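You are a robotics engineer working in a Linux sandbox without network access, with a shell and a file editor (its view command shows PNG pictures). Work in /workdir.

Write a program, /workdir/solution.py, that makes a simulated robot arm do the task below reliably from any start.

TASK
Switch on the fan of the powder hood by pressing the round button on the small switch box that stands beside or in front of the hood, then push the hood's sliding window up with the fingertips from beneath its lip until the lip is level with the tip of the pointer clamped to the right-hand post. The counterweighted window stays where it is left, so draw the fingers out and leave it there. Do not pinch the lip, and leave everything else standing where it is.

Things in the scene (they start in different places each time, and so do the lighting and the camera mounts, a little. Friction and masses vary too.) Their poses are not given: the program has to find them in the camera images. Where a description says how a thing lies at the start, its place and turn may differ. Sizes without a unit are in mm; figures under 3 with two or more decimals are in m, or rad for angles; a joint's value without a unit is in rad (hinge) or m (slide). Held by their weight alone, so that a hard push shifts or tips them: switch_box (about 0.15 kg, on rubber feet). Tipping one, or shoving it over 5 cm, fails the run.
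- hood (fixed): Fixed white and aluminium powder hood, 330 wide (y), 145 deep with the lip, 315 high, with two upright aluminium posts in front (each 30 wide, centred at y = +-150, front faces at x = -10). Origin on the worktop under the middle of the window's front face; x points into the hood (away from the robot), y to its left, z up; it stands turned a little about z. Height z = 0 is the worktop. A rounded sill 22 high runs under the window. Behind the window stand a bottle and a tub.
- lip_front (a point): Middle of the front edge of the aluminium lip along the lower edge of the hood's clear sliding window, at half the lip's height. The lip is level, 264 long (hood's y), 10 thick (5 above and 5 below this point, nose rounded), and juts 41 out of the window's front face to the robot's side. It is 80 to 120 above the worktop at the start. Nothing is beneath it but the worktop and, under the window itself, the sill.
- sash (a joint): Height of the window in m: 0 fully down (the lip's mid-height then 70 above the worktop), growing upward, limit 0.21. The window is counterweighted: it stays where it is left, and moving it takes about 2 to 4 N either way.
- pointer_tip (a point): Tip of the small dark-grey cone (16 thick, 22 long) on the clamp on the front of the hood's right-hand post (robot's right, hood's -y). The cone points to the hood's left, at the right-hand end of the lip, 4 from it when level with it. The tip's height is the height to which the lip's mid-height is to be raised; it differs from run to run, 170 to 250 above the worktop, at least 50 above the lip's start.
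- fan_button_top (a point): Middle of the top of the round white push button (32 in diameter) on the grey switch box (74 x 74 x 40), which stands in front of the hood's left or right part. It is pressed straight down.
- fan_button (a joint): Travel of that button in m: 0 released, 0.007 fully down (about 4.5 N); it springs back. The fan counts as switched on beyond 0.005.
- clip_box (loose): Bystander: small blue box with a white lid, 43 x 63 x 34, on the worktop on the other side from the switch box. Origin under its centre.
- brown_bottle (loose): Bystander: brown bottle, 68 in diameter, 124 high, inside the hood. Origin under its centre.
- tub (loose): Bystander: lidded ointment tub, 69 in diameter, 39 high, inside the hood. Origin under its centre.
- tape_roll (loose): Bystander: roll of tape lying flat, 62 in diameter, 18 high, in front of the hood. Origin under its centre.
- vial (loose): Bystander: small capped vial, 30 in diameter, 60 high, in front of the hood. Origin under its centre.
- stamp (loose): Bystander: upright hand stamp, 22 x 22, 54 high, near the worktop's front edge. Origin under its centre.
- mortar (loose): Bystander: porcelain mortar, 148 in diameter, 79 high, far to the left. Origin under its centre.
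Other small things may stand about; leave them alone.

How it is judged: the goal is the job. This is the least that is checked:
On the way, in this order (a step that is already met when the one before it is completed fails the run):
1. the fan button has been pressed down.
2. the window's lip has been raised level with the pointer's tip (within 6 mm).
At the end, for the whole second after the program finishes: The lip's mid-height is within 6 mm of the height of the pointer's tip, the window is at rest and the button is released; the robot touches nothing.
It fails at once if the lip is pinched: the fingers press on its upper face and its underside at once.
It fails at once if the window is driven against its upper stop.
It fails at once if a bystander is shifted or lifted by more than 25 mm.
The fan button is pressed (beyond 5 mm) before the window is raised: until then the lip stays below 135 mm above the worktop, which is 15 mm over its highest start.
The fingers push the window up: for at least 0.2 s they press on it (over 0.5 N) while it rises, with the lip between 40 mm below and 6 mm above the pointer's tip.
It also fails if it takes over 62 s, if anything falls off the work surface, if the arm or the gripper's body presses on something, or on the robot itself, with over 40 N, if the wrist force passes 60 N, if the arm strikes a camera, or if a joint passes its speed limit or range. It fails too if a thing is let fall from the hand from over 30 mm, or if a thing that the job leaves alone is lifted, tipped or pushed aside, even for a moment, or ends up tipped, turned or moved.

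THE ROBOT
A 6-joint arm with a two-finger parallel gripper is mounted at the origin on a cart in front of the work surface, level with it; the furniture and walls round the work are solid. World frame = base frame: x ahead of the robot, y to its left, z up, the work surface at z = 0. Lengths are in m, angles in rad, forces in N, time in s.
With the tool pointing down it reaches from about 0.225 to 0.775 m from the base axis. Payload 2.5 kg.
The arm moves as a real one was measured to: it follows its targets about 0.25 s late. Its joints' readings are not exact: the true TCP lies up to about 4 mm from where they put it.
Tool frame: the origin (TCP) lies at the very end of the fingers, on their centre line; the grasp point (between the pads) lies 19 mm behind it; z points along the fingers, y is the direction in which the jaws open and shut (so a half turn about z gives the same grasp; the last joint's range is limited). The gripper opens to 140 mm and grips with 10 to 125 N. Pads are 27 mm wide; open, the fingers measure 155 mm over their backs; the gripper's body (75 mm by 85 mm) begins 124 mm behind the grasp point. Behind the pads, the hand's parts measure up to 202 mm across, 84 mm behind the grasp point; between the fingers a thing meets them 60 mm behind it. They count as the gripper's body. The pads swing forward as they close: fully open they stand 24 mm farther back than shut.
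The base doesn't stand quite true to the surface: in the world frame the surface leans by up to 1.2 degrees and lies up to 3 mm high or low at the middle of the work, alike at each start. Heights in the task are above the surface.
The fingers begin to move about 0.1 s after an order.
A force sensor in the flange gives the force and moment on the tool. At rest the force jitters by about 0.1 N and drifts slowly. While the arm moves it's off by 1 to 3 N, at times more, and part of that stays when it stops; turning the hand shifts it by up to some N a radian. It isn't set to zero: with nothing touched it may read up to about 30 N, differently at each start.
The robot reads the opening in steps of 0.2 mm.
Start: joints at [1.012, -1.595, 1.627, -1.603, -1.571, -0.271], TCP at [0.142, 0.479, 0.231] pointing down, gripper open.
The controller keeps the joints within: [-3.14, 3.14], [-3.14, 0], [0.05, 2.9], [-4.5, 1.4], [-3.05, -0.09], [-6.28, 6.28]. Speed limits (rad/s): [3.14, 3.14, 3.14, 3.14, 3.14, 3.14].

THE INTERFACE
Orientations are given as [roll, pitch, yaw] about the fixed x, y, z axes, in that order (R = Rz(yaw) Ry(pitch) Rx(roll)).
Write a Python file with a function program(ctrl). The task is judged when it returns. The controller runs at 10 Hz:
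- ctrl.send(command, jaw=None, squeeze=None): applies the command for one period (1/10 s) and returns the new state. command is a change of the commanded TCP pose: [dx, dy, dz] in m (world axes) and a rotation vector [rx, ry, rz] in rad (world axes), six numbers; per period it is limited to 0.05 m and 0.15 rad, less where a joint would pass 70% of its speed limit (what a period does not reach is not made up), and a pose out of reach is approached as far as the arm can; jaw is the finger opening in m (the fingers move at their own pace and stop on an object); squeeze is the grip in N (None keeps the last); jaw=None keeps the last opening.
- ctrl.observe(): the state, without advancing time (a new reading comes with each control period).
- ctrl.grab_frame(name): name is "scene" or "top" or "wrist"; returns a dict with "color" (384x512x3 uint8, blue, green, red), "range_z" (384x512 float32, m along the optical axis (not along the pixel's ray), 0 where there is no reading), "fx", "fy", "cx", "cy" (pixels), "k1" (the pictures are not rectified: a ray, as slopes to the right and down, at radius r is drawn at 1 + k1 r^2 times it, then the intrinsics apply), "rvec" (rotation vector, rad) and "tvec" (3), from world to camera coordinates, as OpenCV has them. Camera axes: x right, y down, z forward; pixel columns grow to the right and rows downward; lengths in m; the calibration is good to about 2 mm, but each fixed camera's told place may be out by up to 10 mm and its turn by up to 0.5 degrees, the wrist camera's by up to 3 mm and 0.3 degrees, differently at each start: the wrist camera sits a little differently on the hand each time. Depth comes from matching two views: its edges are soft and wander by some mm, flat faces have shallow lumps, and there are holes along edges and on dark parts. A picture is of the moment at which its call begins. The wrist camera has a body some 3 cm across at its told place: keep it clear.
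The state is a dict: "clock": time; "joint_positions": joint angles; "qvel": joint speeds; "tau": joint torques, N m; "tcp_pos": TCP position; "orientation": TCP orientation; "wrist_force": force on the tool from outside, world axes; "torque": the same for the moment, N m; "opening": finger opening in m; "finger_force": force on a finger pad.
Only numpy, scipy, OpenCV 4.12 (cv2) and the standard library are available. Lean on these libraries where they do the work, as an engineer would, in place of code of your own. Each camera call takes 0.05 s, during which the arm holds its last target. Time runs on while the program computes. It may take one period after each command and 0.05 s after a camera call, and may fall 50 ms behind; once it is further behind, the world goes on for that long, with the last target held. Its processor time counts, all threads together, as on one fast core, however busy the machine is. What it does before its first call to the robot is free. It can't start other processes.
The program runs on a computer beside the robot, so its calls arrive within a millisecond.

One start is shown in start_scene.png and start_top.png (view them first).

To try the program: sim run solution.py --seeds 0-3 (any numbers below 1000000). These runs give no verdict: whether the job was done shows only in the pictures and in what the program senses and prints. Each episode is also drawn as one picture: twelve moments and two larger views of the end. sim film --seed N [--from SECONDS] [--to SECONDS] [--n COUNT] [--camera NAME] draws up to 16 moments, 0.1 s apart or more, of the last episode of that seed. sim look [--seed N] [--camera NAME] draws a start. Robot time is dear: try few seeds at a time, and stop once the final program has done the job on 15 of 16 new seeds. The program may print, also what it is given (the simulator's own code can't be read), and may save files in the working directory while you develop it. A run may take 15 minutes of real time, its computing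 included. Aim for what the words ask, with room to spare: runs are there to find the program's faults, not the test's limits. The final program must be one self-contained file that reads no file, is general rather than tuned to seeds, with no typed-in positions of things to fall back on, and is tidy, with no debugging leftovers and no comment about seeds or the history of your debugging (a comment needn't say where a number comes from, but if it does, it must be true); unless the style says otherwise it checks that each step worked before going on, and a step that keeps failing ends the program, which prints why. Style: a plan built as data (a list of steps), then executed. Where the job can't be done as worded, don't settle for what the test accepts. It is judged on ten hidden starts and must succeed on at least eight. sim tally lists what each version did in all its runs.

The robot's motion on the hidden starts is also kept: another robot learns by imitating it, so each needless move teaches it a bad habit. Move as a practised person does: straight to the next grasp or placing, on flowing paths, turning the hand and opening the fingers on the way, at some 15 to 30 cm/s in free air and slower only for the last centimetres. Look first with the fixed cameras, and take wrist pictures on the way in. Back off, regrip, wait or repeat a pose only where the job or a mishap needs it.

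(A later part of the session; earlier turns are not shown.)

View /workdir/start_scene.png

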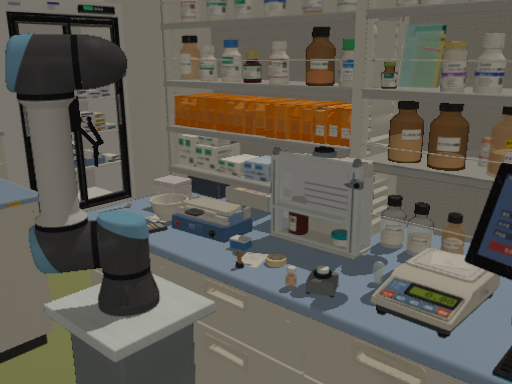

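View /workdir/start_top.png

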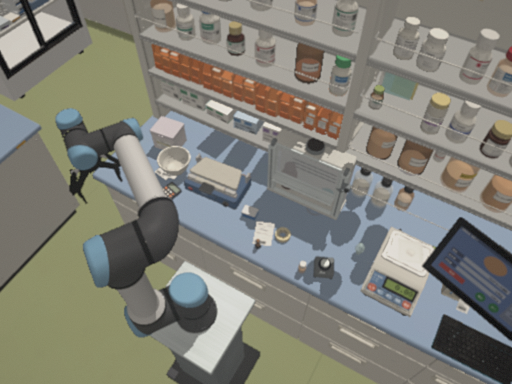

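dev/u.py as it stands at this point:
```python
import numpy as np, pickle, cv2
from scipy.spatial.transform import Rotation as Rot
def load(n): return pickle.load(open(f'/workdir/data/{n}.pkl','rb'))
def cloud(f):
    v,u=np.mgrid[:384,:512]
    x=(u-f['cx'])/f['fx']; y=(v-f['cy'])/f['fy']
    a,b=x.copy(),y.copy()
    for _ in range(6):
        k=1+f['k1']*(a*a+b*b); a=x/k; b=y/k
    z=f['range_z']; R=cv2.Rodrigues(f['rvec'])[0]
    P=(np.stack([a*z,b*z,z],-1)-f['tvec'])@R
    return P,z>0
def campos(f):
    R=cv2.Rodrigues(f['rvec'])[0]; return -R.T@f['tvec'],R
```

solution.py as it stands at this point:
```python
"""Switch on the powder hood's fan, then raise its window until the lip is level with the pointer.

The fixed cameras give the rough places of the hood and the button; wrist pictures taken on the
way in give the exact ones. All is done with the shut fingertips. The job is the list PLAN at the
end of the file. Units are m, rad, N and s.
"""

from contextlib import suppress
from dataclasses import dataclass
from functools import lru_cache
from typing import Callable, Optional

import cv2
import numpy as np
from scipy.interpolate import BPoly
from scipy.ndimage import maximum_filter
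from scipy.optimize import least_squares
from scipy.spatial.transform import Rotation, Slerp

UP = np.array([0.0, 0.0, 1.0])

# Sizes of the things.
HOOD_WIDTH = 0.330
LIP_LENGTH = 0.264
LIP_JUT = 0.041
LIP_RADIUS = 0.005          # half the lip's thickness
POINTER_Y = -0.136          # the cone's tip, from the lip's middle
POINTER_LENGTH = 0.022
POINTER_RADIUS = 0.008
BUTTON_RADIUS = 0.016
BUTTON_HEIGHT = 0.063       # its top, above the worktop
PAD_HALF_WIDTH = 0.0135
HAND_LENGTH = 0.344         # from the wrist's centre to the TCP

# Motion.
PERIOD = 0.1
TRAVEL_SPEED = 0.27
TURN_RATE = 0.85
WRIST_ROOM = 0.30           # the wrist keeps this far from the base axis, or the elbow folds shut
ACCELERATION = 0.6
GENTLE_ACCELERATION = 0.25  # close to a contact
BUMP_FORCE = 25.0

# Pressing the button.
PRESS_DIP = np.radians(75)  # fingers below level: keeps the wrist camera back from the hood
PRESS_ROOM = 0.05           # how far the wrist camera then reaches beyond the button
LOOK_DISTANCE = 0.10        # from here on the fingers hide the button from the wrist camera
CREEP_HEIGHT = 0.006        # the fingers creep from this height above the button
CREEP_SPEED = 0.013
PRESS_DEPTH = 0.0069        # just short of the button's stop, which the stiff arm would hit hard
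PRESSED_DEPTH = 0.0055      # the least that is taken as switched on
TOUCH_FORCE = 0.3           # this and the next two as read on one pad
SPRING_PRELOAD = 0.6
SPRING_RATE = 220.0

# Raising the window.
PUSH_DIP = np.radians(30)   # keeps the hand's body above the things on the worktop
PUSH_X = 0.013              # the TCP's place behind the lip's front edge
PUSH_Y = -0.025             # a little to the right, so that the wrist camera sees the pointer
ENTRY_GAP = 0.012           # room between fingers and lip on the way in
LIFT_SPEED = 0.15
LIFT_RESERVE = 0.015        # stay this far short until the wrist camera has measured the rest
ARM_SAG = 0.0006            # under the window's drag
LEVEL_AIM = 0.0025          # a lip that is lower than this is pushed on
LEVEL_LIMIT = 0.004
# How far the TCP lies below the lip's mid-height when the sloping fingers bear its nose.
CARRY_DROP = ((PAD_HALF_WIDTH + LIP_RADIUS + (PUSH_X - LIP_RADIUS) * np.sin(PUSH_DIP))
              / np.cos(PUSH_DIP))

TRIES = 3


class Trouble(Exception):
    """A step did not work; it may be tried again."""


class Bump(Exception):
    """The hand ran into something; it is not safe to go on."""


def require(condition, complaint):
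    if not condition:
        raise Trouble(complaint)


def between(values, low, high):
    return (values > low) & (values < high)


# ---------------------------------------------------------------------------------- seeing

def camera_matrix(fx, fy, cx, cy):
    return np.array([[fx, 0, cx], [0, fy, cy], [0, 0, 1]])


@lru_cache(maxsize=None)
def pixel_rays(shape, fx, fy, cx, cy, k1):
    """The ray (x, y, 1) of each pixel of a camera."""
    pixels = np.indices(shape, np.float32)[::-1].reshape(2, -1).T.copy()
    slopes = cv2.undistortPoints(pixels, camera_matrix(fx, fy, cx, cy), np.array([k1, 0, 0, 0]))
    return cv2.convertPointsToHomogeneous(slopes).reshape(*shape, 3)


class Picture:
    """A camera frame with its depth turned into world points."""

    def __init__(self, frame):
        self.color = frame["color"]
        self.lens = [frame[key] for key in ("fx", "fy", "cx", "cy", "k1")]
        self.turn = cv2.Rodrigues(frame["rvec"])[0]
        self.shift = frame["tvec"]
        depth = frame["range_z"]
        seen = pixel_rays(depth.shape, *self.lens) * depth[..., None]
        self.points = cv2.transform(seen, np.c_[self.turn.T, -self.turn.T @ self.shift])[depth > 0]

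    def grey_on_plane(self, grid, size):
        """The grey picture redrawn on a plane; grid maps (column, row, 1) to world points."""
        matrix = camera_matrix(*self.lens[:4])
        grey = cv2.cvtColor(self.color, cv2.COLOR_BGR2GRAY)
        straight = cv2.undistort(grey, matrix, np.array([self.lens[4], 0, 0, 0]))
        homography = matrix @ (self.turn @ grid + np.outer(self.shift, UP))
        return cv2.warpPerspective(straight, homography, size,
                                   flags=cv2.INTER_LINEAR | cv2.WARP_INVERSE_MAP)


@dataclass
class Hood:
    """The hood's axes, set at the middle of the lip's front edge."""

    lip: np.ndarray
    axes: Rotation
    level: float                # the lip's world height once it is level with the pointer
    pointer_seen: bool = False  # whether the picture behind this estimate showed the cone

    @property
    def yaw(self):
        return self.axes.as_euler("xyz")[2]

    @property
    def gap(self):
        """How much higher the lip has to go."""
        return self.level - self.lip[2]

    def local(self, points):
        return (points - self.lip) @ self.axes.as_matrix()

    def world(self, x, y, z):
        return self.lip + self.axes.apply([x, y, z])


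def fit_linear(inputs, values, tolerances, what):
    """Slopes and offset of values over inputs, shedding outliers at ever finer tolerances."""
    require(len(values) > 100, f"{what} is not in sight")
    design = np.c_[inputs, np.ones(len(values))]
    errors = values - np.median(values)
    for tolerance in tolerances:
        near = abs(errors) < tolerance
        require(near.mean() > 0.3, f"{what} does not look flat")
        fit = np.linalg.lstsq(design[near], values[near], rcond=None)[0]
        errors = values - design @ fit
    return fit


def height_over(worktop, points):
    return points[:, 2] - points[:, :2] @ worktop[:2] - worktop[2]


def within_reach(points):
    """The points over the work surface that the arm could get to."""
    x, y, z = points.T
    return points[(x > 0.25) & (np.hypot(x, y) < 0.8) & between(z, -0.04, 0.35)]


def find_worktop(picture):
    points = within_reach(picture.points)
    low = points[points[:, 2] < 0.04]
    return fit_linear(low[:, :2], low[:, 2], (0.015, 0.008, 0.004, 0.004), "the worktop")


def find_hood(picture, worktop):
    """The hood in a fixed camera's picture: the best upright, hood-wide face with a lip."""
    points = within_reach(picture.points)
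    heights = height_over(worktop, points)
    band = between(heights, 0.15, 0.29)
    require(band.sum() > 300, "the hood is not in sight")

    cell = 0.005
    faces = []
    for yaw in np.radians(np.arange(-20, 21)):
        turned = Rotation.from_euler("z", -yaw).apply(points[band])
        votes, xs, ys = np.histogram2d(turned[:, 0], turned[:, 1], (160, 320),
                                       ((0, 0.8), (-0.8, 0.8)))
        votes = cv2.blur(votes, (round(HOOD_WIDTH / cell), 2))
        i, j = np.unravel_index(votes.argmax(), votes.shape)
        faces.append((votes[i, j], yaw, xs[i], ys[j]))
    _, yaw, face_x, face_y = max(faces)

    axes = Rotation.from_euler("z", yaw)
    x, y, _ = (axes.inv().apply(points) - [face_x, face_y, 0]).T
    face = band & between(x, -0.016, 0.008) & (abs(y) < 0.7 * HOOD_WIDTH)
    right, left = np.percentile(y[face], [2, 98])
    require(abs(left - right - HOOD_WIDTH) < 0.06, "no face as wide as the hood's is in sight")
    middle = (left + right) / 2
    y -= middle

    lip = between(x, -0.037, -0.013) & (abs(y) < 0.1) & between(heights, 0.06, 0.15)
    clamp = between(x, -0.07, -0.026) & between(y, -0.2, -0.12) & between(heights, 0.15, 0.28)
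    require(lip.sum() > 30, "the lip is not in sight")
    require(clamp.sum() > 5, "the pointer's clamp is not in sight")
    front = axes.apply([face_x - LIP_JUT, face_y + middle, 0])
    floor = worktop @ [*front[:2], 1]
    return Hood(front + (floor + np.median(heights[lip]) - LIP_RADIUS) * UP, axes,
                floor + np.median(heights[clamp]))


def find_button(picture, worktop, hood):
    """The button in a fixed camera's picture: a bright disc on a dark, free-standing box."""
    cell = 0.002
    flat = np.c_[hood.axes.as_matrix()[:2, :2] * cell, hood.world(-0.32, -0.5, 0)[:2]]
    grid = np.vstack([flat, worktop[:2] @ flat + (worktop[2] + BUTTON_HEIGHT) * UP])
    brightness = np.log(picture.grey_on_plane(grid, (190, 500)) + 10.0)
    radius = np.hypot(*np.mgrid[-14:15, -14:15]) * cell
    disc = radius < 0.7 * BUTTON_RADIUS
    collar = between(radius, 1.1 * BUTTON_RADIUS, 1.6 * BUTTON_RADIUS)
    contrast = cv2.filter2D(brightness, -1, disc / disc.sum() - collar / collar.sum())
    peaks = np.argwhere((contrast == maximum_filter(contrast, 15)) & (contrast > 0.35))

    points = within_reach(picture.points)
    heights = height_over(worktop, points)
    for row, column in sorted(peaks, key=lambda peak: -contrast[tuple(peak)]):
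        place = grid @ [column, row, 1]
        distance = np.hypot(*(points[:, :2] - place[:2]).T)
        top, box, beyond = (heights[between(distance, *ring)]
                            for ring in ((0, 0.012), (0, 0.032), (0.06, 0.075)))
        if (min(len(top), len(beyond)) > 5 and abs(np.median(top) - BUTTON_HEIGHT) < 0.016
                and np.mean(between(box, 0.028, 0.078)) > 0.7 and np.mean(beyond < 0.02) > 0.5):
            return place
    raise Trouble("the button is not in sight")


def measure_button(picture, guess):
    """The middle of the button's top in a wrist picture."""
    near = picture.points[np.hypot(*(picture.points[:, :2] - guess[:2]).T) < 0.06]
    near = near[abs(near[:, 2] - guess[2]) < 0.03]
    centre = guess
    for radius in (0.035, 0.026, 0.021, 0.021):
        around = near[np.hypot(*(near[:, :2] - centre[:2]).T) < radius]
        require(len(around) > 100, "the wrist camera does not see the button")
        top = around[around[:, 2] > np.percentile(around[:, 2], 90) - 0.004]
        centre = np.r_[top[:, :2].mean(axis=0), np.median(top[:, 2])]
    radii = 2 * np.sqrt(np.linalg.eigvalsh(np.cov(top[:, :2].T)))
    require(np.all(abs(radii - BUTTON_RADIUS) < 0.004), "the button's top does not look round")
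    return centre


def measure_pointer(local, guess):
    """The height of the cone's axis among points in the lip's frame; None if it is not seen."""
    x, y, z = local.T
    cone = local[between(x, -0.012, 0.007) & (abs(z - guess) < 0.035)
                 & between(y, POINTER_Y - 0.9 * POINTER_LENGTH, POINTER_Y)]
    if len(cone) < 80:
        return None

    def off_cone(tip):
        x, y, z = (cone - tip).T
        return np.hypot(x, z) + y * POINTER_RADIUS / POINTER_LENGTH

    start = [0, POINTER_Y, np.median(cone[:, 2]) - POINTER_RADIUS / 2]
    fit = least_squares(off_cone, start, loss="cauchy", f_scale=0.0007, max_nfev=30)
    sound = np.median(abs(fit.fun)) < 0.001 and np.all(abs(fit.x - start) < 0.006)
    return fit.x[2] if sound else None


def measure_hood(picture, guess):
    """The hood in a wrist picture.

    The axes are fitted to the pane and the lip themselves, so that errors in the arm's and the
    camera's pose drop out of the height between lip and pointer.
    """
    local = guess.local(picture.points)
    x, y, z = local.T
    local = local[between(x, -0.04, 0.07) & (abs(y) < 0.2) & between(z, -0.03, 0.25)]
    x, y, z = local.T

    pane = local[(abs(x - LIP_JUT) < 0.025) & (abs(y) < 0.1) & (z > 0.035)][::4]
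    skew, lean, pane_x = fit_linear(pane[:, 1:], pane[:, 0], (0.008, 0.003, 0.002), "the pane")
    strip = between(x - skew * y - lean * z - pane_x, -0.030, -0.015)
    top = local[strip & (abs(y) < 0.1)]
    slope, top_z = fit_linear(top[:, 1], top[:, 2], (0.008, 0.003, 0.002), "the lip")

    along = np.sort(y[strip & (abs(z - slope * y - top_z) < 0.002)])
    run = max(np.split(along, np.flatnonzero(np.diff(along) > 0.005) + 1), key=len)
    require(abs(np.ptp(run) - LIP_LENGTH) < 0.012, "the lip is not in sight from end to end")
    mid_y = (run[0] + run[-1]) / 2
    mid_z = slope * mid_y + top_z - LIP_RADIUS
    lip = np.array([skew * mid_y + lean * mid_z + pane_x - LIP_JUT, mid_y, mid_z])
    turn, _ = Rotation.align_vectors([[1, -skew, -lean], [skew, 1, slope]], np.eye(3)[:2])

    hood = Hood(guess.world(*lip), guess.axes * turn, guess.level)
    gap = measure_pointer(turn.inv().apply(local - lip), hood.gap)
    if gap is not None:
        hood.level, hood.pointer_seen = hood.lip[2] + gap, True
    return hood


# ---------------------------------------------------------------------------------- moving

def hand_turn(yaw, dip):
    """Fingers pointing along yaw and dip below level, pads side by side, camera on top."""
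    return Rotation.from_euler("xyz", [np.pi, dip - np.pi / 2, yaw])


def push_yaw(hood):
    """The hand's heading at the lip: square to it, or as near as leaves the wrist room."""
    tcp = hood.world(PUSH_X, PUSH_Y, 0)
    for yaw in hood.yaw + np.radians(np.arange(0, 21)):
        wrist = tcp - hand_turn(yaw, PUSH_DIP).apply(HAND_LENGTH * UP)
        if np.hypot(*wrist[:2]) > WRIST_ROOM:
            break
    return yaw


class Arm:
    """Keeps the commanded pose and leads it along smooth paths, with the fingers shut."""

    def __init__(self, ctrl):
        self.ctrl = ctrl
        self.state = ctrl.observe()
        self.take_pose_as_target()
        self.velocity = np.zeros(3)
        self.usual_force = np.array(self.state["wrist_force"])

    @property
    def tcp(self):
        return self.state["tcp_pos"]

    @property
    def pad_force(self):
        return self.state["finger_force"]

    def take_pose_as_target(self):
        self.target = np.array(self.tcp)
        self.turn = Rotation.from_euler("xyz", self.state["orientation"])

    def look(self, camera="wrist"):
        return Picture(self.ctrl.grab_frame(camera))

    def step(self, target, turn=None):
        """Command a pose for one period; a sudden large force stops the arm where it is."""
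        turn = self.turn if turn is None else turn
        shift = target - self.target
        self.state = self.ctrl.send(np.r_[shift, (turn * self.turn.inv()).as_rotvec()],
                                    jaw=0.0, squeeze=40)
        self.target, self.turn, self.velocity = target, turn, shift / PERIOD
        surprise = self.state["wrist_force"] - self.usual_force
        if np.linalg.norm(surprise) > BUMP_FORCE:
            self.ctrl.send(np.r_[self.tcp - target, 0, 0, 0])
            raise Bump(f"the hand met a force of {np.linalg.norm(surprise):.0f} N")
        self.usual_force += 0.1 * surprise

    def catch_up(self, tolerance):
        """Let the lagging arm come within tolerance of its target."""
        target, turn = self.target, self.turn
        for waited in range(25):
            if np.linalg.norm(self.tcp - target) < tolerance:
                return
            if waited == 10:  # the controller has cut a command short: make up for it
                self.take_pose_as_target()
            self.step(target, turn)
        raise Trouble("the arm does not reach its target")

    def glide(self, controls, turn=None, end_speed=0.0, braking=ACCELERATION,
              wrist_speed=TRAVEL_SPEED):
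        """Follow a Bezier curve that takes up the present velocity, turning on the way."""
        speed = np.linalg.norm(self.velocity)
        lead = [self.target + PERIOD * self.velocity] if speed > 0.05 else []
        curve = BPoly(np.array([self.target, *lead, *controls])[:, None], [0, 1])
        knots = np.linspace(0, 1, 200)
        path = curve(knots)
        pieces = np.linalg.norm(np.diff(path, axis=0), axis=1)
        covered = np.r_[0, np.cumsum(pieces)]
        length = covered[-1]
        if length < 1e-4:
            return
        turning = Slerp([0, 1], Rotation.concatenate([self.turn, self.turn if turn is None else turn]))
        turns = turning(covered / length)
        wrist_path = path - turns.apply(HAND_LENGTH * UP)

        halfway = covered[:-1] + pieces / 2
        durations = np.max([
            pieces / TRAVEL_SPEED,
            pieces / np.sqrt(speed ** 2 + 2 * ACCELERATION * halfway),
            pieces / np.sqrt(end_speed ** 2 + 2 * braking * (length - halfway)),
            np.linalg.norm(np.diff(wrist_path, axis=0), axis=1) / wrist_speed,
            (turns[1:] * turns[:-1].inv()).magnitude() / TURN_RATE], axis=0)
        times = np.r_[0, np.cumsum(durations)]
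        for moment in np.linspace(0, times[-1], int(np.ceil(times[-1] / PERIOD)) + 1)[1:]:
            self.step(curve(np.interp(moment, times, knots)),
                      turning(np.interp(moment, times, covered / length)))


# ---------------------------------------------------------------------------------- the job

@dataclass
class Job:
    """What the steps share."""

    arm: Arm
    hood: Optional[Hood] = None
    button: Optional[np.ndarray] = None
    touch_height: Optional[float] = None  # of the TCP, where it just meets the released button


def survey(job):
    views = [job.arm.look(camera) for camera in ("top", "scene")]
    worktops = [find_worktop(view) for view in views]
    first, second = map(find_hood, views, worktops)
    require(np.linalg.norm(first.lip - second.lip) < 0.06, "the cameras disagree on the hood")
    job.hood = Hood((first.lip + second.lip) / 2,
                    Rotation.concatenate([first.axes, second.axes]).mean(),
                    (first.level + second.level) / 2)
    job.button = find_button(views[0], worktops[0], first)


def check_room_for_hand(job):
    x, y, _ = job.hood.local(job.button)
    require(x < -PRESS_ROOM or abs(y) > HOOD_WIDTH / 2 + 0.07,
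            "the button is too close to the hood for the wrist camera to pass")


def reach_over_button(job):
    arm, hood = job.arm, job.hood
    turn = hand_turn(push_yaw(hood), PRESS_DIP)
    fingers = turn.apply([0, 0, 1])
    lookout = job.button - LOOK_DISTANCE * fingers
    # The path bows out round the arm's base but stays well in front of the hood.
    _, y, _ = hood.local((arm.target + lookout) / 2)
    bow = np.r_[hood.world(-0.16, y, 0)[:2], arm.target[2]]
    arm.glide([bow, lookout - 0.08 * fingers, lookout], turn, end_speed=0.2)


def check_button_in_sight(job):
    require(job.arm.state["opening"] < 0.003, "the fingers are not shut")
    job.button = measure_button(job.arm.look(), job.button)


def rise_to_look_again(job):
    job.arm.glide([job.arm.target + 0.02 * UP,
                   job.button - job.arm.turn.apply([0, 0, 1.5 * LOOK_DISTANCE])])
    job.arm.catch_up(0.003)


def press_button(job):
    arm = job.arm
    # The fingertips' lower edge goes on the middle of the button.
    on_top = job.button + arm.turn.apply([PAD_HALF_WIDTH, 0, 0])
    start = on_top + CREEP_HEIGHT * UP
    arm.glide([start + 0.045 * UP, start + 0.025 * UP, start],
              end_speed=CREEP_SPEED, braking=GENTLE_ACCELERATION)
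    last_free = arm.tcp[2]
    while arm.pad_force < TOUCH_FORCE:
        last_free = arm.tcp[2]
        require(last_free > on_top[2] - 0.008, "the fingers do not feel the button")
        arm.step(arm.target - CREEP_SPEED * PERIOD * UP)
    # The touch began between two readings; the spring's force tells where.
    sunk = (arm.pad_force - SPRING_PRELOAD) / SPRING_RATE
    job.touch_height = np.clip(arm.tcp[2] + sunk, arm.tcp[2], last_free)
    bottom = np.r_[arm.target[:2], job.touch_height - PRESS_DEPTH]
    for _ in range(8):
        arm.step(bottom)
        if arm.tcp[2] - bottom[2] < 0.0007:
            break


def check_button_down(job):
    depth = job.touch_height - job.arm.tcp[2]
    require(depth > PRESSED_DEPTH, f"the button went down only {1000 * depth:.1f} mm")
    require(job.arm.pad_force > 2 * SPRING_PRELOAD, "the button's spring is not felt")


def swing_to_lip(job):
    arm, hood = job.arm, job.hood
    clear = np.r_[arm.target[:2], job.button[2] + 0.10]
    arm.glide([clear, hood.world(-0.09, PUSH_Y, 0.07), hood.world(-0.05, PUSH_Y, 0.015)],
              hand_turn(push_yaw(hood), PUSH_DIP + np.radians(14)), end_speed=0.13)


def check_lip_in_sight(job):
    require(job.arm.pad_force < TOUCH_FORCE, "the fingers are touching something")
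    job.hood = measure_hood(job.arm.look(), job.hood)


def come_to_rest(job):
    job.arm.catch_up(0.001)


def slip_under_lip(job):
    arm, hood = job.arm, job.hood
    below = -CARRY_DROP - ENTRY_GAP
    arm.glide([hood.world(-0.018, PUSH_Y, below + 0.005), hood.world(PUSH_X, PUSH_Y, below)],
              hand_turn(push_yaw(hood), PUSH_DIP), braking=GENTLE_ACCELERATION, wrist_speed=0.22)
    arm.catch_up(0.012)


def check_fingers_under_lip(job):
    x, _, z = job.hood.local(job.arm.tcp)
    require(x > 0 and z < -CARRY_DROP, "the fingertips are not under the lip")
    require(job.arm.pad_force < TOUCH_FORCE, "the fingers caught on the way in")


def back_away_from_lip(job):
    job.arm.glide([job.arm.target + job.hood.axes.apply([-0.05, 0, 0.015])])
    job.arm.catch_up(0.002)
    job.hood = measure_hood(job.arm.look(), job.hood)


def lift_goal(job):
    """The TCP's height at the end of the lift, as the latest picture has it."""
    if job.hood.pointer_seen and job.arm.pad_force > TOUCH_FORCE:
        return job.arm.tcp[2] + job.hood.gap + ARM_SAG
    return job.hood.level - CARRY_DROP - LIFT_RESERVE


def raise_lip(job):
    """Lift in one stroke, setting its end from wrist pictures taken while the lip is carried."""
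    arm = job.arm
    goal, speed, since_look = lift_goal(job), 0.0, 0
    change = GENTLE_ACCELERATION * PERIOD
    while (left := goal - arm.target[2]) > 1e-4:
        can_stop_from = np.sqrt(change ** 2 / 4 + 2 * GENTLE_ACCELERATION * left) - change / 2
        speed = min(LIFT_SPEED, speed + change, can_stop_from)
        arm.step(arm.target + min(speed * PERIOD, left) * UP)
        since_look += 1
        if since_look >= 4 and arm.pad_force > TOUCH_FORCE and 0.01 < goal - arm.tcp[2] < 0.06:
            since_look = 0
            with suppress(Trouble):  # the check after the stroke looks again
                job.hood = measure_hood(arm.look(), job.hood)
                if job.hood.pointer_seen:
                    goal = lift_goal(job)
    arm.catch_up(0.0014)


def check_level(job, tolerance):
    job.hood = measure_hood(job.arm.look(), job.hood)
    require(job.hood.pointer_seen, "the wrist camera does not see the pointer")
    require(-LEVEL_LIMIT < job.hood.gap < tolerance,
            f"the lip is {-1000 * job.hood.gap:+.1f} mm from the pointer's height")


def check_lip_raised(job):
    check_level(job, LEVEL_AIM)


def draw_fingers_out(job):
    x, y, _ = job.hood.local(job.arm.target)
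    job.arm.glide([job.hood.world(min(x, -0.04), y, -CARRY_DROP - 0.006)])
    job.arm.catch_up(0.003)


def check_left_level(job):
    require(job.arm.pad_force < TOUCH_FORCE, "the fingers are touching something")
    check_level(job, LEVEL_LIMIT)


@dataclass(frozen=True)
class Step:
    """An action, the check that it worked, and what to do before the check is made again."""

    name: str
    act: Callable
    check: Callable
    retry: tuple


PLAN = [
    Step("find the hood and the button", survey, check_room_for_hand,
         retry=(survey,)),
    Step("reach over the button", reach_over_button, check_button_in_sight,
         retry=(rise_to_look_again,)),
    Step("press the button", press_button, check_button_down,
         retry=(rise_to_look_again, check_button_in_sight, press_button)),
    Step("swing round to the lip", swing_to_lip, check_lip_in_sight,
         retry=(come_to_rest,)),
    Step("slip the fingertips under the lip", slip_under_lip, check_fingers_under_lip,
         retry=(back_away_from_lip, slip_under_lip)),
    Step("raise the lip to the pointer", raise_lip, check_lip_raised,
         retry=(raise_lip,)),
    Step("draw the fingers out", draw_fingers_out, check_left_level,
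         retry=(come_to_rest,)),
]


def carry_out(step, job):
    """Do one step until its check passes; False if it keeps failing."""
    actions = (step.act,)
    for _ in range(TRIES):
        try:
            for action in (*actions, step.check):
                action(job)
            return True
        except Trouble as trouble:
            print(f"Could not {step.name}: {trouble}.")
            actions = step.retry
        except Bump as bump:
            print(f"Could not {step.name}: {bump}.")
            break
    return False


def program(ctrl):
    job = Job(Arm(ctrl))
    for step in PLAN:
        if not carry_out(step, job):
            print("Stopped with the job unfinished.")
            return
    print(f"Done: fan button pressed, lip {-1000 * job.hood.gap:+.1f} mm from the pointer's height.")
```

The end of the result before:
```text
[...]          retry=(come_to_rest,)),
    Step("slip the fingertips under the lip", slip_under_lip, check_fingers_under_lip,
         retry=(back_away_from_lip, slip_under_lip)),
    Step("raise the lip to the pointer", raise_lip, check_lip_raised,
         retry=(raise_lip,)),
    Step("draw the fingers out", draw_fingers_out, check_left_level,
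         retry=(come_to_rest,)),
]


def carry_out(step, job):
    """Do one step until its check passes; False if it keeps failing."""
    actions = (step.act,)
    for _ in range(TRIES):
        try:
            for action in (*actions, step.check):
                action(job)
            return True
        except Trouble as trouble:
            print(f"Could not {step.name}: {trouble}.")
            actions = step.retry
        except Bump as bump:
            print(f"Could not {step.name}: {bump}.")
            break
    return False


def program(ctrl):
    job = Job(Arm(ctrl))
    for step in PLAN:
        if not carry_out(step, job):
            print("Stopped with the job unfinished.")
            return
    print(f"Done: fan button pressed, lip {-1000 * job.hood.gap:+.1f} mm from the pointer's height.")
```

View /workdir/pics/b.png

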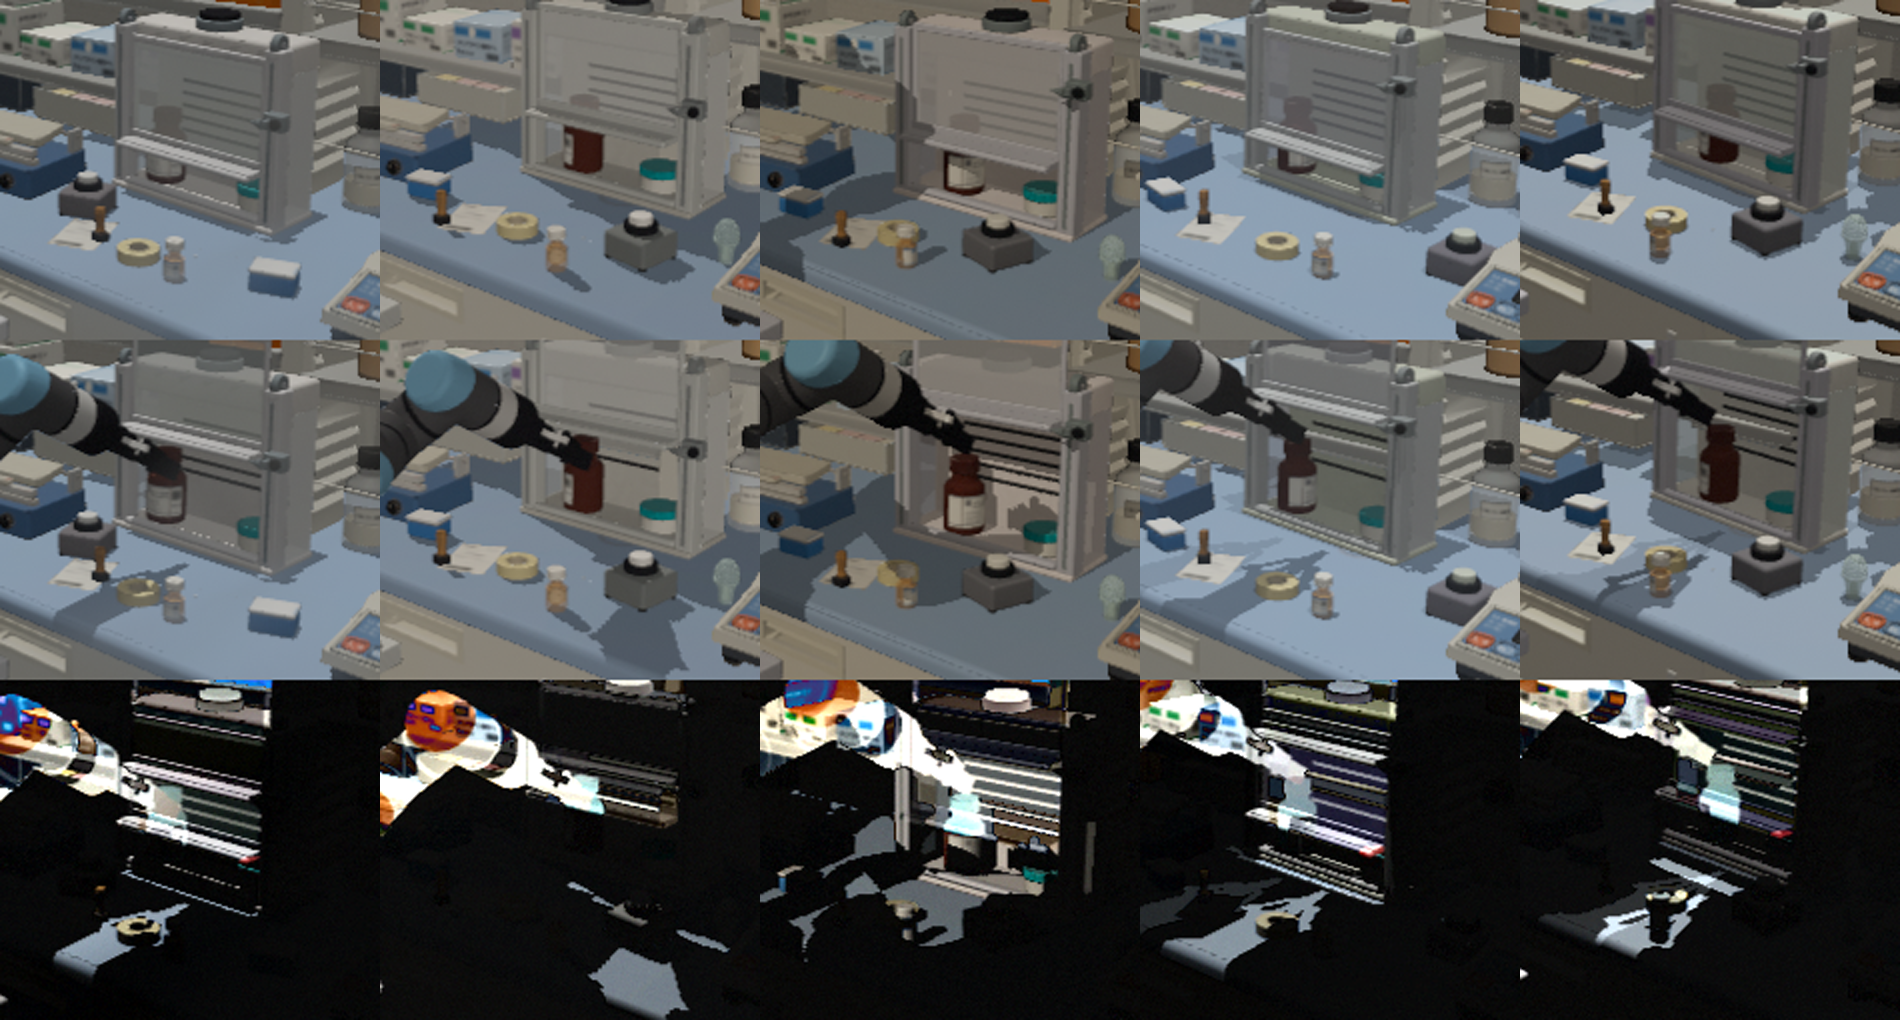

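```bash
cd /workdir; python3 - <<'E'
s=open('solution.py').read()
def rep(a,b):
    global s
    assert s.count(a)==1,a
    s=s.replace(a,b)
rep("# from here on the fingers hide the button from the wrist camera","# any nearer, and the fingers hide the button from the wrist camera")
rep("""        turning = Slerp([0, 1], Rotation.concatenate([self.turn, self.turn if turn is None else turn]))
""","""        turn = self.turn if turn is None else turn
        turning = Slerp([0, 1], Rotation.concatenate([self.turn, turn]))
""")
rep("""    print(f"Done: fan button pressed, lip {-1000 * job.hood.gap:+.1f} mm from the pointer's height.")""","""    print(f"Done: fan on, lip {-1000 * job.hood.gap:+.1f} mm from the pointer's height.")""")
rep("TOUCH_FORCE = 0.3           # this and the next two as read on one pad\nSPRING_PRELOAD = 0.6\nSPRING_RATE = 220.0\n","TOUCH_FORCE = 0.3           # as read on one pad\nSPRING_PRELOAD = 0.6        # the button's spring, as read on one pad\nSPRING_RATE = 220.0\n")
rep("""    arm, hood = job.arm, job.hood
    clear =""","""    \"\"\"Rise off the button and come down before the lip, with most of the hand's turn done.\"\"\"
    arm, hood = job.arm, job.hood
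    clear =""")
open('solution.py','w').write(s)
E
awk 'length>100' solution.py
cat > dev/t6.py <<'E'
import sys,glob,os; sys.path[:0]=['dev','.']
from u import load
import solution as S, numpy as np
from scipy.spatial.transform import Rotation as Rot
np.set_printoptions(precision=1,suppress=True,linewidth=190)
ls=S.least_squares; C=[]
def spy(*a,**k):
    r=ls(*a,**k); C.append([len(r.fun),np.median(abs(r.fun))*1e3,*((r.x-a[1])*1e3)]); return r
S.least_squares=spy
ptp=np.ptp; Ln=[]
np.ptp=lambda a:(Ln.append(ptp(a)*1e3),ptp(a))[1]
rng=np.random.default_rng(0)
for f in sorted(glob.glob('data/r*.pkl')):
    n=os.path.basename(f)[:-4]; L=load(n); E={e[0]:e for e in L['est']}
    H=lambda k:S.Hood(E[k][2][0],Rot.from_rotvec(E[k][2][1]),E[k][2][2])
    W=[S.Picture(f[3]) for f in L['f'] if f[1]=='wrist']; b=E['reach'][1]; h=H('swing'); eb=[];eh=[];fb=fh=0
    for _ in range(40):
        try: eb.append(abs(S.measure_button(W[0],b+rng.uniform(-1,1,3)*[.028,.028,.02])-b).max())
        except S.Trouble: fb+=1
        d=rng.uniform(-1,1,3)*[.02,.03,.02]
        try: eh.append(abs(S.measure_hood(W[1],S.Hood(h.lip+d,Rot.from_euler('z',h.yaw+rng.uniform(-.06,.06)),h.level+d[2])).lip-h.lip).max())
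        except S.Trouble: fh+=1
    C.clear(); Ln.clear(); h=H('find')
    for w in W[1:]: h=S.measure_hood(w,h)
    C_=np.array(C)
    print(n,'button fails',fb,'err %.1f'%(1e3*max(eb)),'hood fails',fh,'err %.1f'%(1e3*max(eh)),'len',np.array(Ln),'cone n',C_[:,0].min(),'res %.2f'%C_[:,1].max(),'dev',abs(C_[:,2:]).max(0))
E
python3 dev/t6.py
cat > dev/inject.py <<'E'
import sys,types,dataclasses
_m=types.ModuleType('sut'); sys.modules['sut']=_m
exec(open('/workdir/solution.py').read(),_m.__dict__)
def once(check):
    done=[]
    def f(job):
        if not done: done.append(1); raise _m.Trouble('injected')
        check(job)
    return f
_m.PLAN[:]=[dataclasses.replace(s,check=once(s.check)) for s in _m.PLAN]
program=_m.program
E
sim run dev/inject.py --seeds 7
```

```text
r0497 button fails 0 err 0.0 hood fails 0 err 1.7 len [264.3 265.7 265.5 266.4 265.  264.7] cone n 225.0 res 0.56 dev [1.3 1.5 2.2]
r3fa1 button fails 0 err 0.0 hood fails 0 err 1.7 len [263.7 265.9 266.1 266.5 266.4] cone n 225.0 res 0.52 dev [1.3 1.4 2.1]
r403d button fails 0 err 0.0 hood fails 0 err 1.4 len [264.  266.8 267.7 267.5 267.7 268.6] cone n 200.0 res 0.53 dev [1.5 2.4 2.1]
r8a32 button fails 0 err 0.0 hood fails 0 err 1.8 len [264.5 266.1 266.  265.9 266.5 267.7] cone n 190.0 res 0.57 dev [1.4 2.1 2.2]
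r9537 button fails 0 err 0.1 hood fails 0 err 1.6 len [263.  264.8 264.7 265.3 265.8] cone n 198.0 res 0.52 dev [1.3 1.3 1.8]
raa3c button fails 0 err 0.0 hood fails 0 err 1.5 len [263.  266.6 265.8 265.7 264.8] cone n 207.0 res 0.55 dev [0.9 0.8 1.9]
rb32c button fails 0 err 0.0 hood fails 0 err 1.3 len [265.2 266.4 267.2 266.8 266.9] cone n 207.0 res 0.53 dev [1.2 1.4 2.2]
rbf85 button fails 0 err 0.0 hood fails 0 err 1.9 len [264.3 266.5 266.5 267.  265.8 264.5] cone n 224.0 res 0.53 dev [1.1 2.  2.2]
rc9b2 button fails 0 err 0.1 hood fails 0 err 1.8 len [265.  266.4 267.2 267.2 267. ] cone n 218.0 res 0.58 dev [1.2 2.2 2.1]
seed 7: ran (19.8 s, 0.05 s of it while the program computed)
  peaks (forces smoothed over 0.04 s; joint_speed as a share of its limit): {'wrist_N': 5.58, 'joint_speed': 0.48}
  printed:
    Could not find the hood and the button: injected.
    Could not reach over the button: injected.
    Could not press the button: injected.
    Could not swing round to the lip: injected.
    Could not slip the fingertips under the lip: injected.
    Could not raise the lip to the pointer: injected.
    Could not raise the lip to the pointer: the lip is +19.3 mm from the pointer's height.
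    Could not raise the lip to the pointer: the lip is +19.7 mm from the pointer's height.
    Stopped with the job unfinished.
seed 7 drawn, picture: /workdir/pics/film_44_7.png
1 run
```

```bash
cd /workdir; python3 - <<'E'
s=open('solution.py').read()
def rep(a,b):
    global s
    assert s.count(a)==1,a
    s=s.replace(a,b)
rep("""where it just meets the released button
""","""where it just meets the released button
    lift_height: Optional[float] = None   # of the TCP, at the end of the lift
""")
rep('''def check_lip_in_sight(job):
    require(job.arm.pad_force < TOUCH_FORCE, "the fingers are touching something")
    job.hood = measure_hood(job.arm.look(), job.hood)
''','''def look_at_hood(job):
    """Measure the hood from the wrist, and with it the height at which the lift is to end."""
    job.hood = measure_hood(job.arm.look(), job.hood)
    if job.arm.pad_force < TOUCH_FORCE:
        job.lift_height = job.hood.level - CARRY_DROP - LIFT_RESERVE
    elif job.hood.pointer_seen:
        job.lift_height = job.arm.tcp[2] + job.hood.gap + ARM_SAG


def check_lip_in_sight(job):
    require(job.arm.pad_force < TOUCH_FORCE, "the fingers are touching something")
    look_at_hood(job)
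''')
rep("""    job.arm.catch_up(0.002)
    job.hood = measure_hood(job.arm.look(), job.hood)
""","""    job.arm.catch_up(0.002)
""")
rep("retry=(back_away_from_lip, slip_under_lip)","retry=(back_away_from_lip, check_lip_in_sight, slip_under_lip)")
a=s.index("def lift_goal"); b=s.index("def raise_lip"); s=s[:a]+s[b:]
rep("goal, speed, since_look = lift_goal(job), 0.0, 0","speed, since_look = 0.0, 0")
rep("left := goal - arm","left := job.lift_height - arm")
rep("""        if since_look >= 4 and arm.pad_force > TOUCH_FORCE and 0.01 < goal - arm.tcp[2] < 0.06:
""","""        nearly_there = between(job.lift_height - arm.tcp[2], 0.01, 0.06)
        if since_look >= 4 and nearly_there and arm.pad_force > TOUCH_FORCE:
""")
rep("""                job.hood = measure_hood(arm.look(), job.hood)
                if job.hood.pointer_seen:
                    goal = lift_goal(job)
""","""                look_at_hood(job)
""")
rep("""def check_level(job, tolerance):
    job.hood = measure_hood(job.arm.look(), job.hood)
""","""def check_level(job, tolerance):
    look_at_hood(job)
""")
open('solution.py','w').write(s)
E
cat >> dev/inject.py <<'E'
_mp=_m.measure_pointer; _n=[]
def blind(*a):
    _n.append(1)
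    return None if len(_n)<=4 else _mp(*a)
_m.measure_pointer=blind
E
sim run dev/inject.py --seeds 7
```

```text
seed 7: ran (20.65 s)
  peaks (forces smoothed over 0.04 s; joint_speed as a share of its limit): {'wrist_N': 5.6, 'joint_speed': 0.47}
  printed:
    Could not find the hood and the button: injected.
    Could not reach over the button: injected.
    Could not press the button: injected.
    Could not swing round to the lip: injected.
    Could not slip the fingertips under the lip: injected.
    Could not raise the lip to the pointer: injected.
    Could not raise the lip to the pointer: the lip is -15.1 mm from the pointer's height.
    Could not draw the fingers out: injected.
    Done: fan on, lip +0.1 mm from the pointer's height.
seed 7 drawn, picture: /workdir/pics/film_45_7.png
1 run
```

```bash
cd /workdir; sim run solution.py --seeds 300-307 | grep -v "printed:"; sim run solution.py --seeds 308-315 | grep -v "printed:"
```

```text
seed 300: ran (12.7 s)
  peaks (forces smoothed over 0.04 s; joint_speed as a share of its limit): {'wrist_N': 6.11, 'joint_speed': 0.46}
    Done: fan on, lip -0.2 mm from the pointer's height.
seed 301: ran (12.5 s)
  peaks (forces smoothed over 0.04 s; joint_speed as a share of its limit): {'wrist_N': 5.06, 'joint_speed': 0.38}
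    Done: fan on, lip -0.1 mm from the pointer's height.
seed 302: ran (12.7 s)
  peaks (forces smoothed over 0.04 s; joint_speed as a share of its limit): {'wrist_N': 6.91, 'joint_speed': 0.44}
    Done: fan on, lip -0.8 mm from the pointer's height.
seed 303: ran (11.3 s)
  peaks (forces smoothed over 0.04 s; joint_speed as a share of its limit): {'wrist_N': 6.86, 'joint_speed': 0.39}
    Done: fan on, lip +0.0 mm from the pointer's height.
seed 304: ran (1.67 s, 0.07 s of it while the program computed)
  peaks (forces smoothed over 0.04 s; joint_speed as a share of its limit): {'wrist_N': 0.02, 'joint_speed': 0.0}
    Could not find the hood and the button: the button is too close to the hood for the wrist camera to pass.
    Could not find the hood and the button: the button is too close to the hood for the wrist camera to pass.
    Could not find the hood and the button: the button is too close to the hood for the wrist camera to pass.
    Stopped with the job unfinished.
seed 305: ran (12.86 s, 0.06 s of it while the program computed)
  peaks (forces smoothed over 0.04 s; joint_speed as a share of its limit): {'wrist_N': 6.8, 'joint_speed': 0.45}
    Done: fan on, lip +0.7 mm from the pointer's height.
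seed 306: ran (12.46 s, 0.06 s of it while the program computed)
  peaks (forces smoothed over 0.04 s; joint_speed as a share of its limit): {'wrist_N': 5.92, 'joint_speed': 0.46}
    Done: fan on, lip -1.1 mm from the pointer's height.
seed 307: ran (12.36 s, 0.06 s of it while the program computed)
  peaks (forces smoothed over 0.04 s; joint_speed as a share of its limit): {'wrist_N': 6.9, 'joint_speed': 0.42}
    Done: fan on, lip -0.1 mm from the pointer's height.
seed 300 drawn, picture: /workdir/pics/film_53_300.png
seed 301 drawn, picture: /workdir/pics/film_53_301.png
seed 302 drawn, picture: /workdir/pics/film_53_302.png
seed 303 drawn, picture: /workdir/pics/film_53_303.png
seed 305 drawn, picture: /workdir/pics/film_53_305.png
seed 306 drawn, picture: /workdir/pics/film_53_306.png
seed 307 drawn, picture: /workdir/pics/film_53_307.png
8 run
seed 308: ran (12.6 s)
  peaks (forces smoothed over 0.04 s; joint_speed as a share of its limit): {'wrist_N': 8.27, 'joint_speed': 0.49}
    Done: fan on, lip +0.3 mm from the pointer's height.
seed 309: ran (12.1 s)
  peaks (forces smoothed over 0.04 s; joint_speed as a share of its limit): {'wrist_N': 6.36, 'joint_speed': 0.34}
    Done: fan on, lip -0.4 mm from the pointer's height.
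seed 310: ran (12.01 s, 0.11 s of it while the program computed)
  peaks (forces smoothed over 0.04 s; joint_speed as a share of its limit): {'wrist_N': 6.56, 'joint_speed': 0.49}
    Done: fan on, lip -0.5 mm from the pointer's height.
seed 311: ran (12.3 s)
  peaks (forces smoothed over 0.04 s; joint_speed as a share of its limit): {'wrist_N': 5.74, 'joint_speed': 0.46}
    Done: fan on, lip +0.4 mm from the pointer's height.
seed 312: ran (10.8 s)
  peaks (forces smoothed over 0.04 s; joint_speed as a share of its limit): {'wrist_N': 7.77, 'joint_speed': 0.46}
    Done: fan on, lip -0.1 mm from the pointer's height.
seed 313: ran (12.3 s)
  peaks (forces smoothed over 0.04 s; joint_speed as a share of its limit): {'wrist_N': 7.63, 'joint_speed': 0.42}
    Done: fan on, lip -0.2 mm from the pointer's height.
seed 314: ran (11.4 s, 0.1 s of it while the program computed)
  peaks (forces smoothed over 0.04 s; joint_speed as a share of its limit): {'wrist_N': 10.09, 'joint_speed': 0.46}
    Done: fan on, lip -0.0 mm from the pointer's height.
seed 315: ran (13.05 s, 0.05 s of it while the program computed)
  peaks (forces smoothed over 0.04 s; joint_speed as a share of its limit): {'wrist_N': 5.35, 'joint_speed': 0.37}
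    Done: fan on, lip -0.6 mm from the pointer's height.
seed 308 drawn, picture: /workdir/pics/film_61_308.png
seed 309 drawn, picture: /workdir/pics/film_61_309.png
seed 310 drawn, picture: /workdir/pics/film_61_310.png
seed 311 drawn, picture: /workdir/pics/film_61_311.png
seed 312 drawn, picture: /workdir/pics/film_61_312.png
seed 313 drawn, picture: /workdir/pics/film_61_313.png
seed 314 drawn, picture: /workdir/pics/film_61_314.png
seed 315 drawn, picture: /workdir/pics/film_61_315.png
8 run
```

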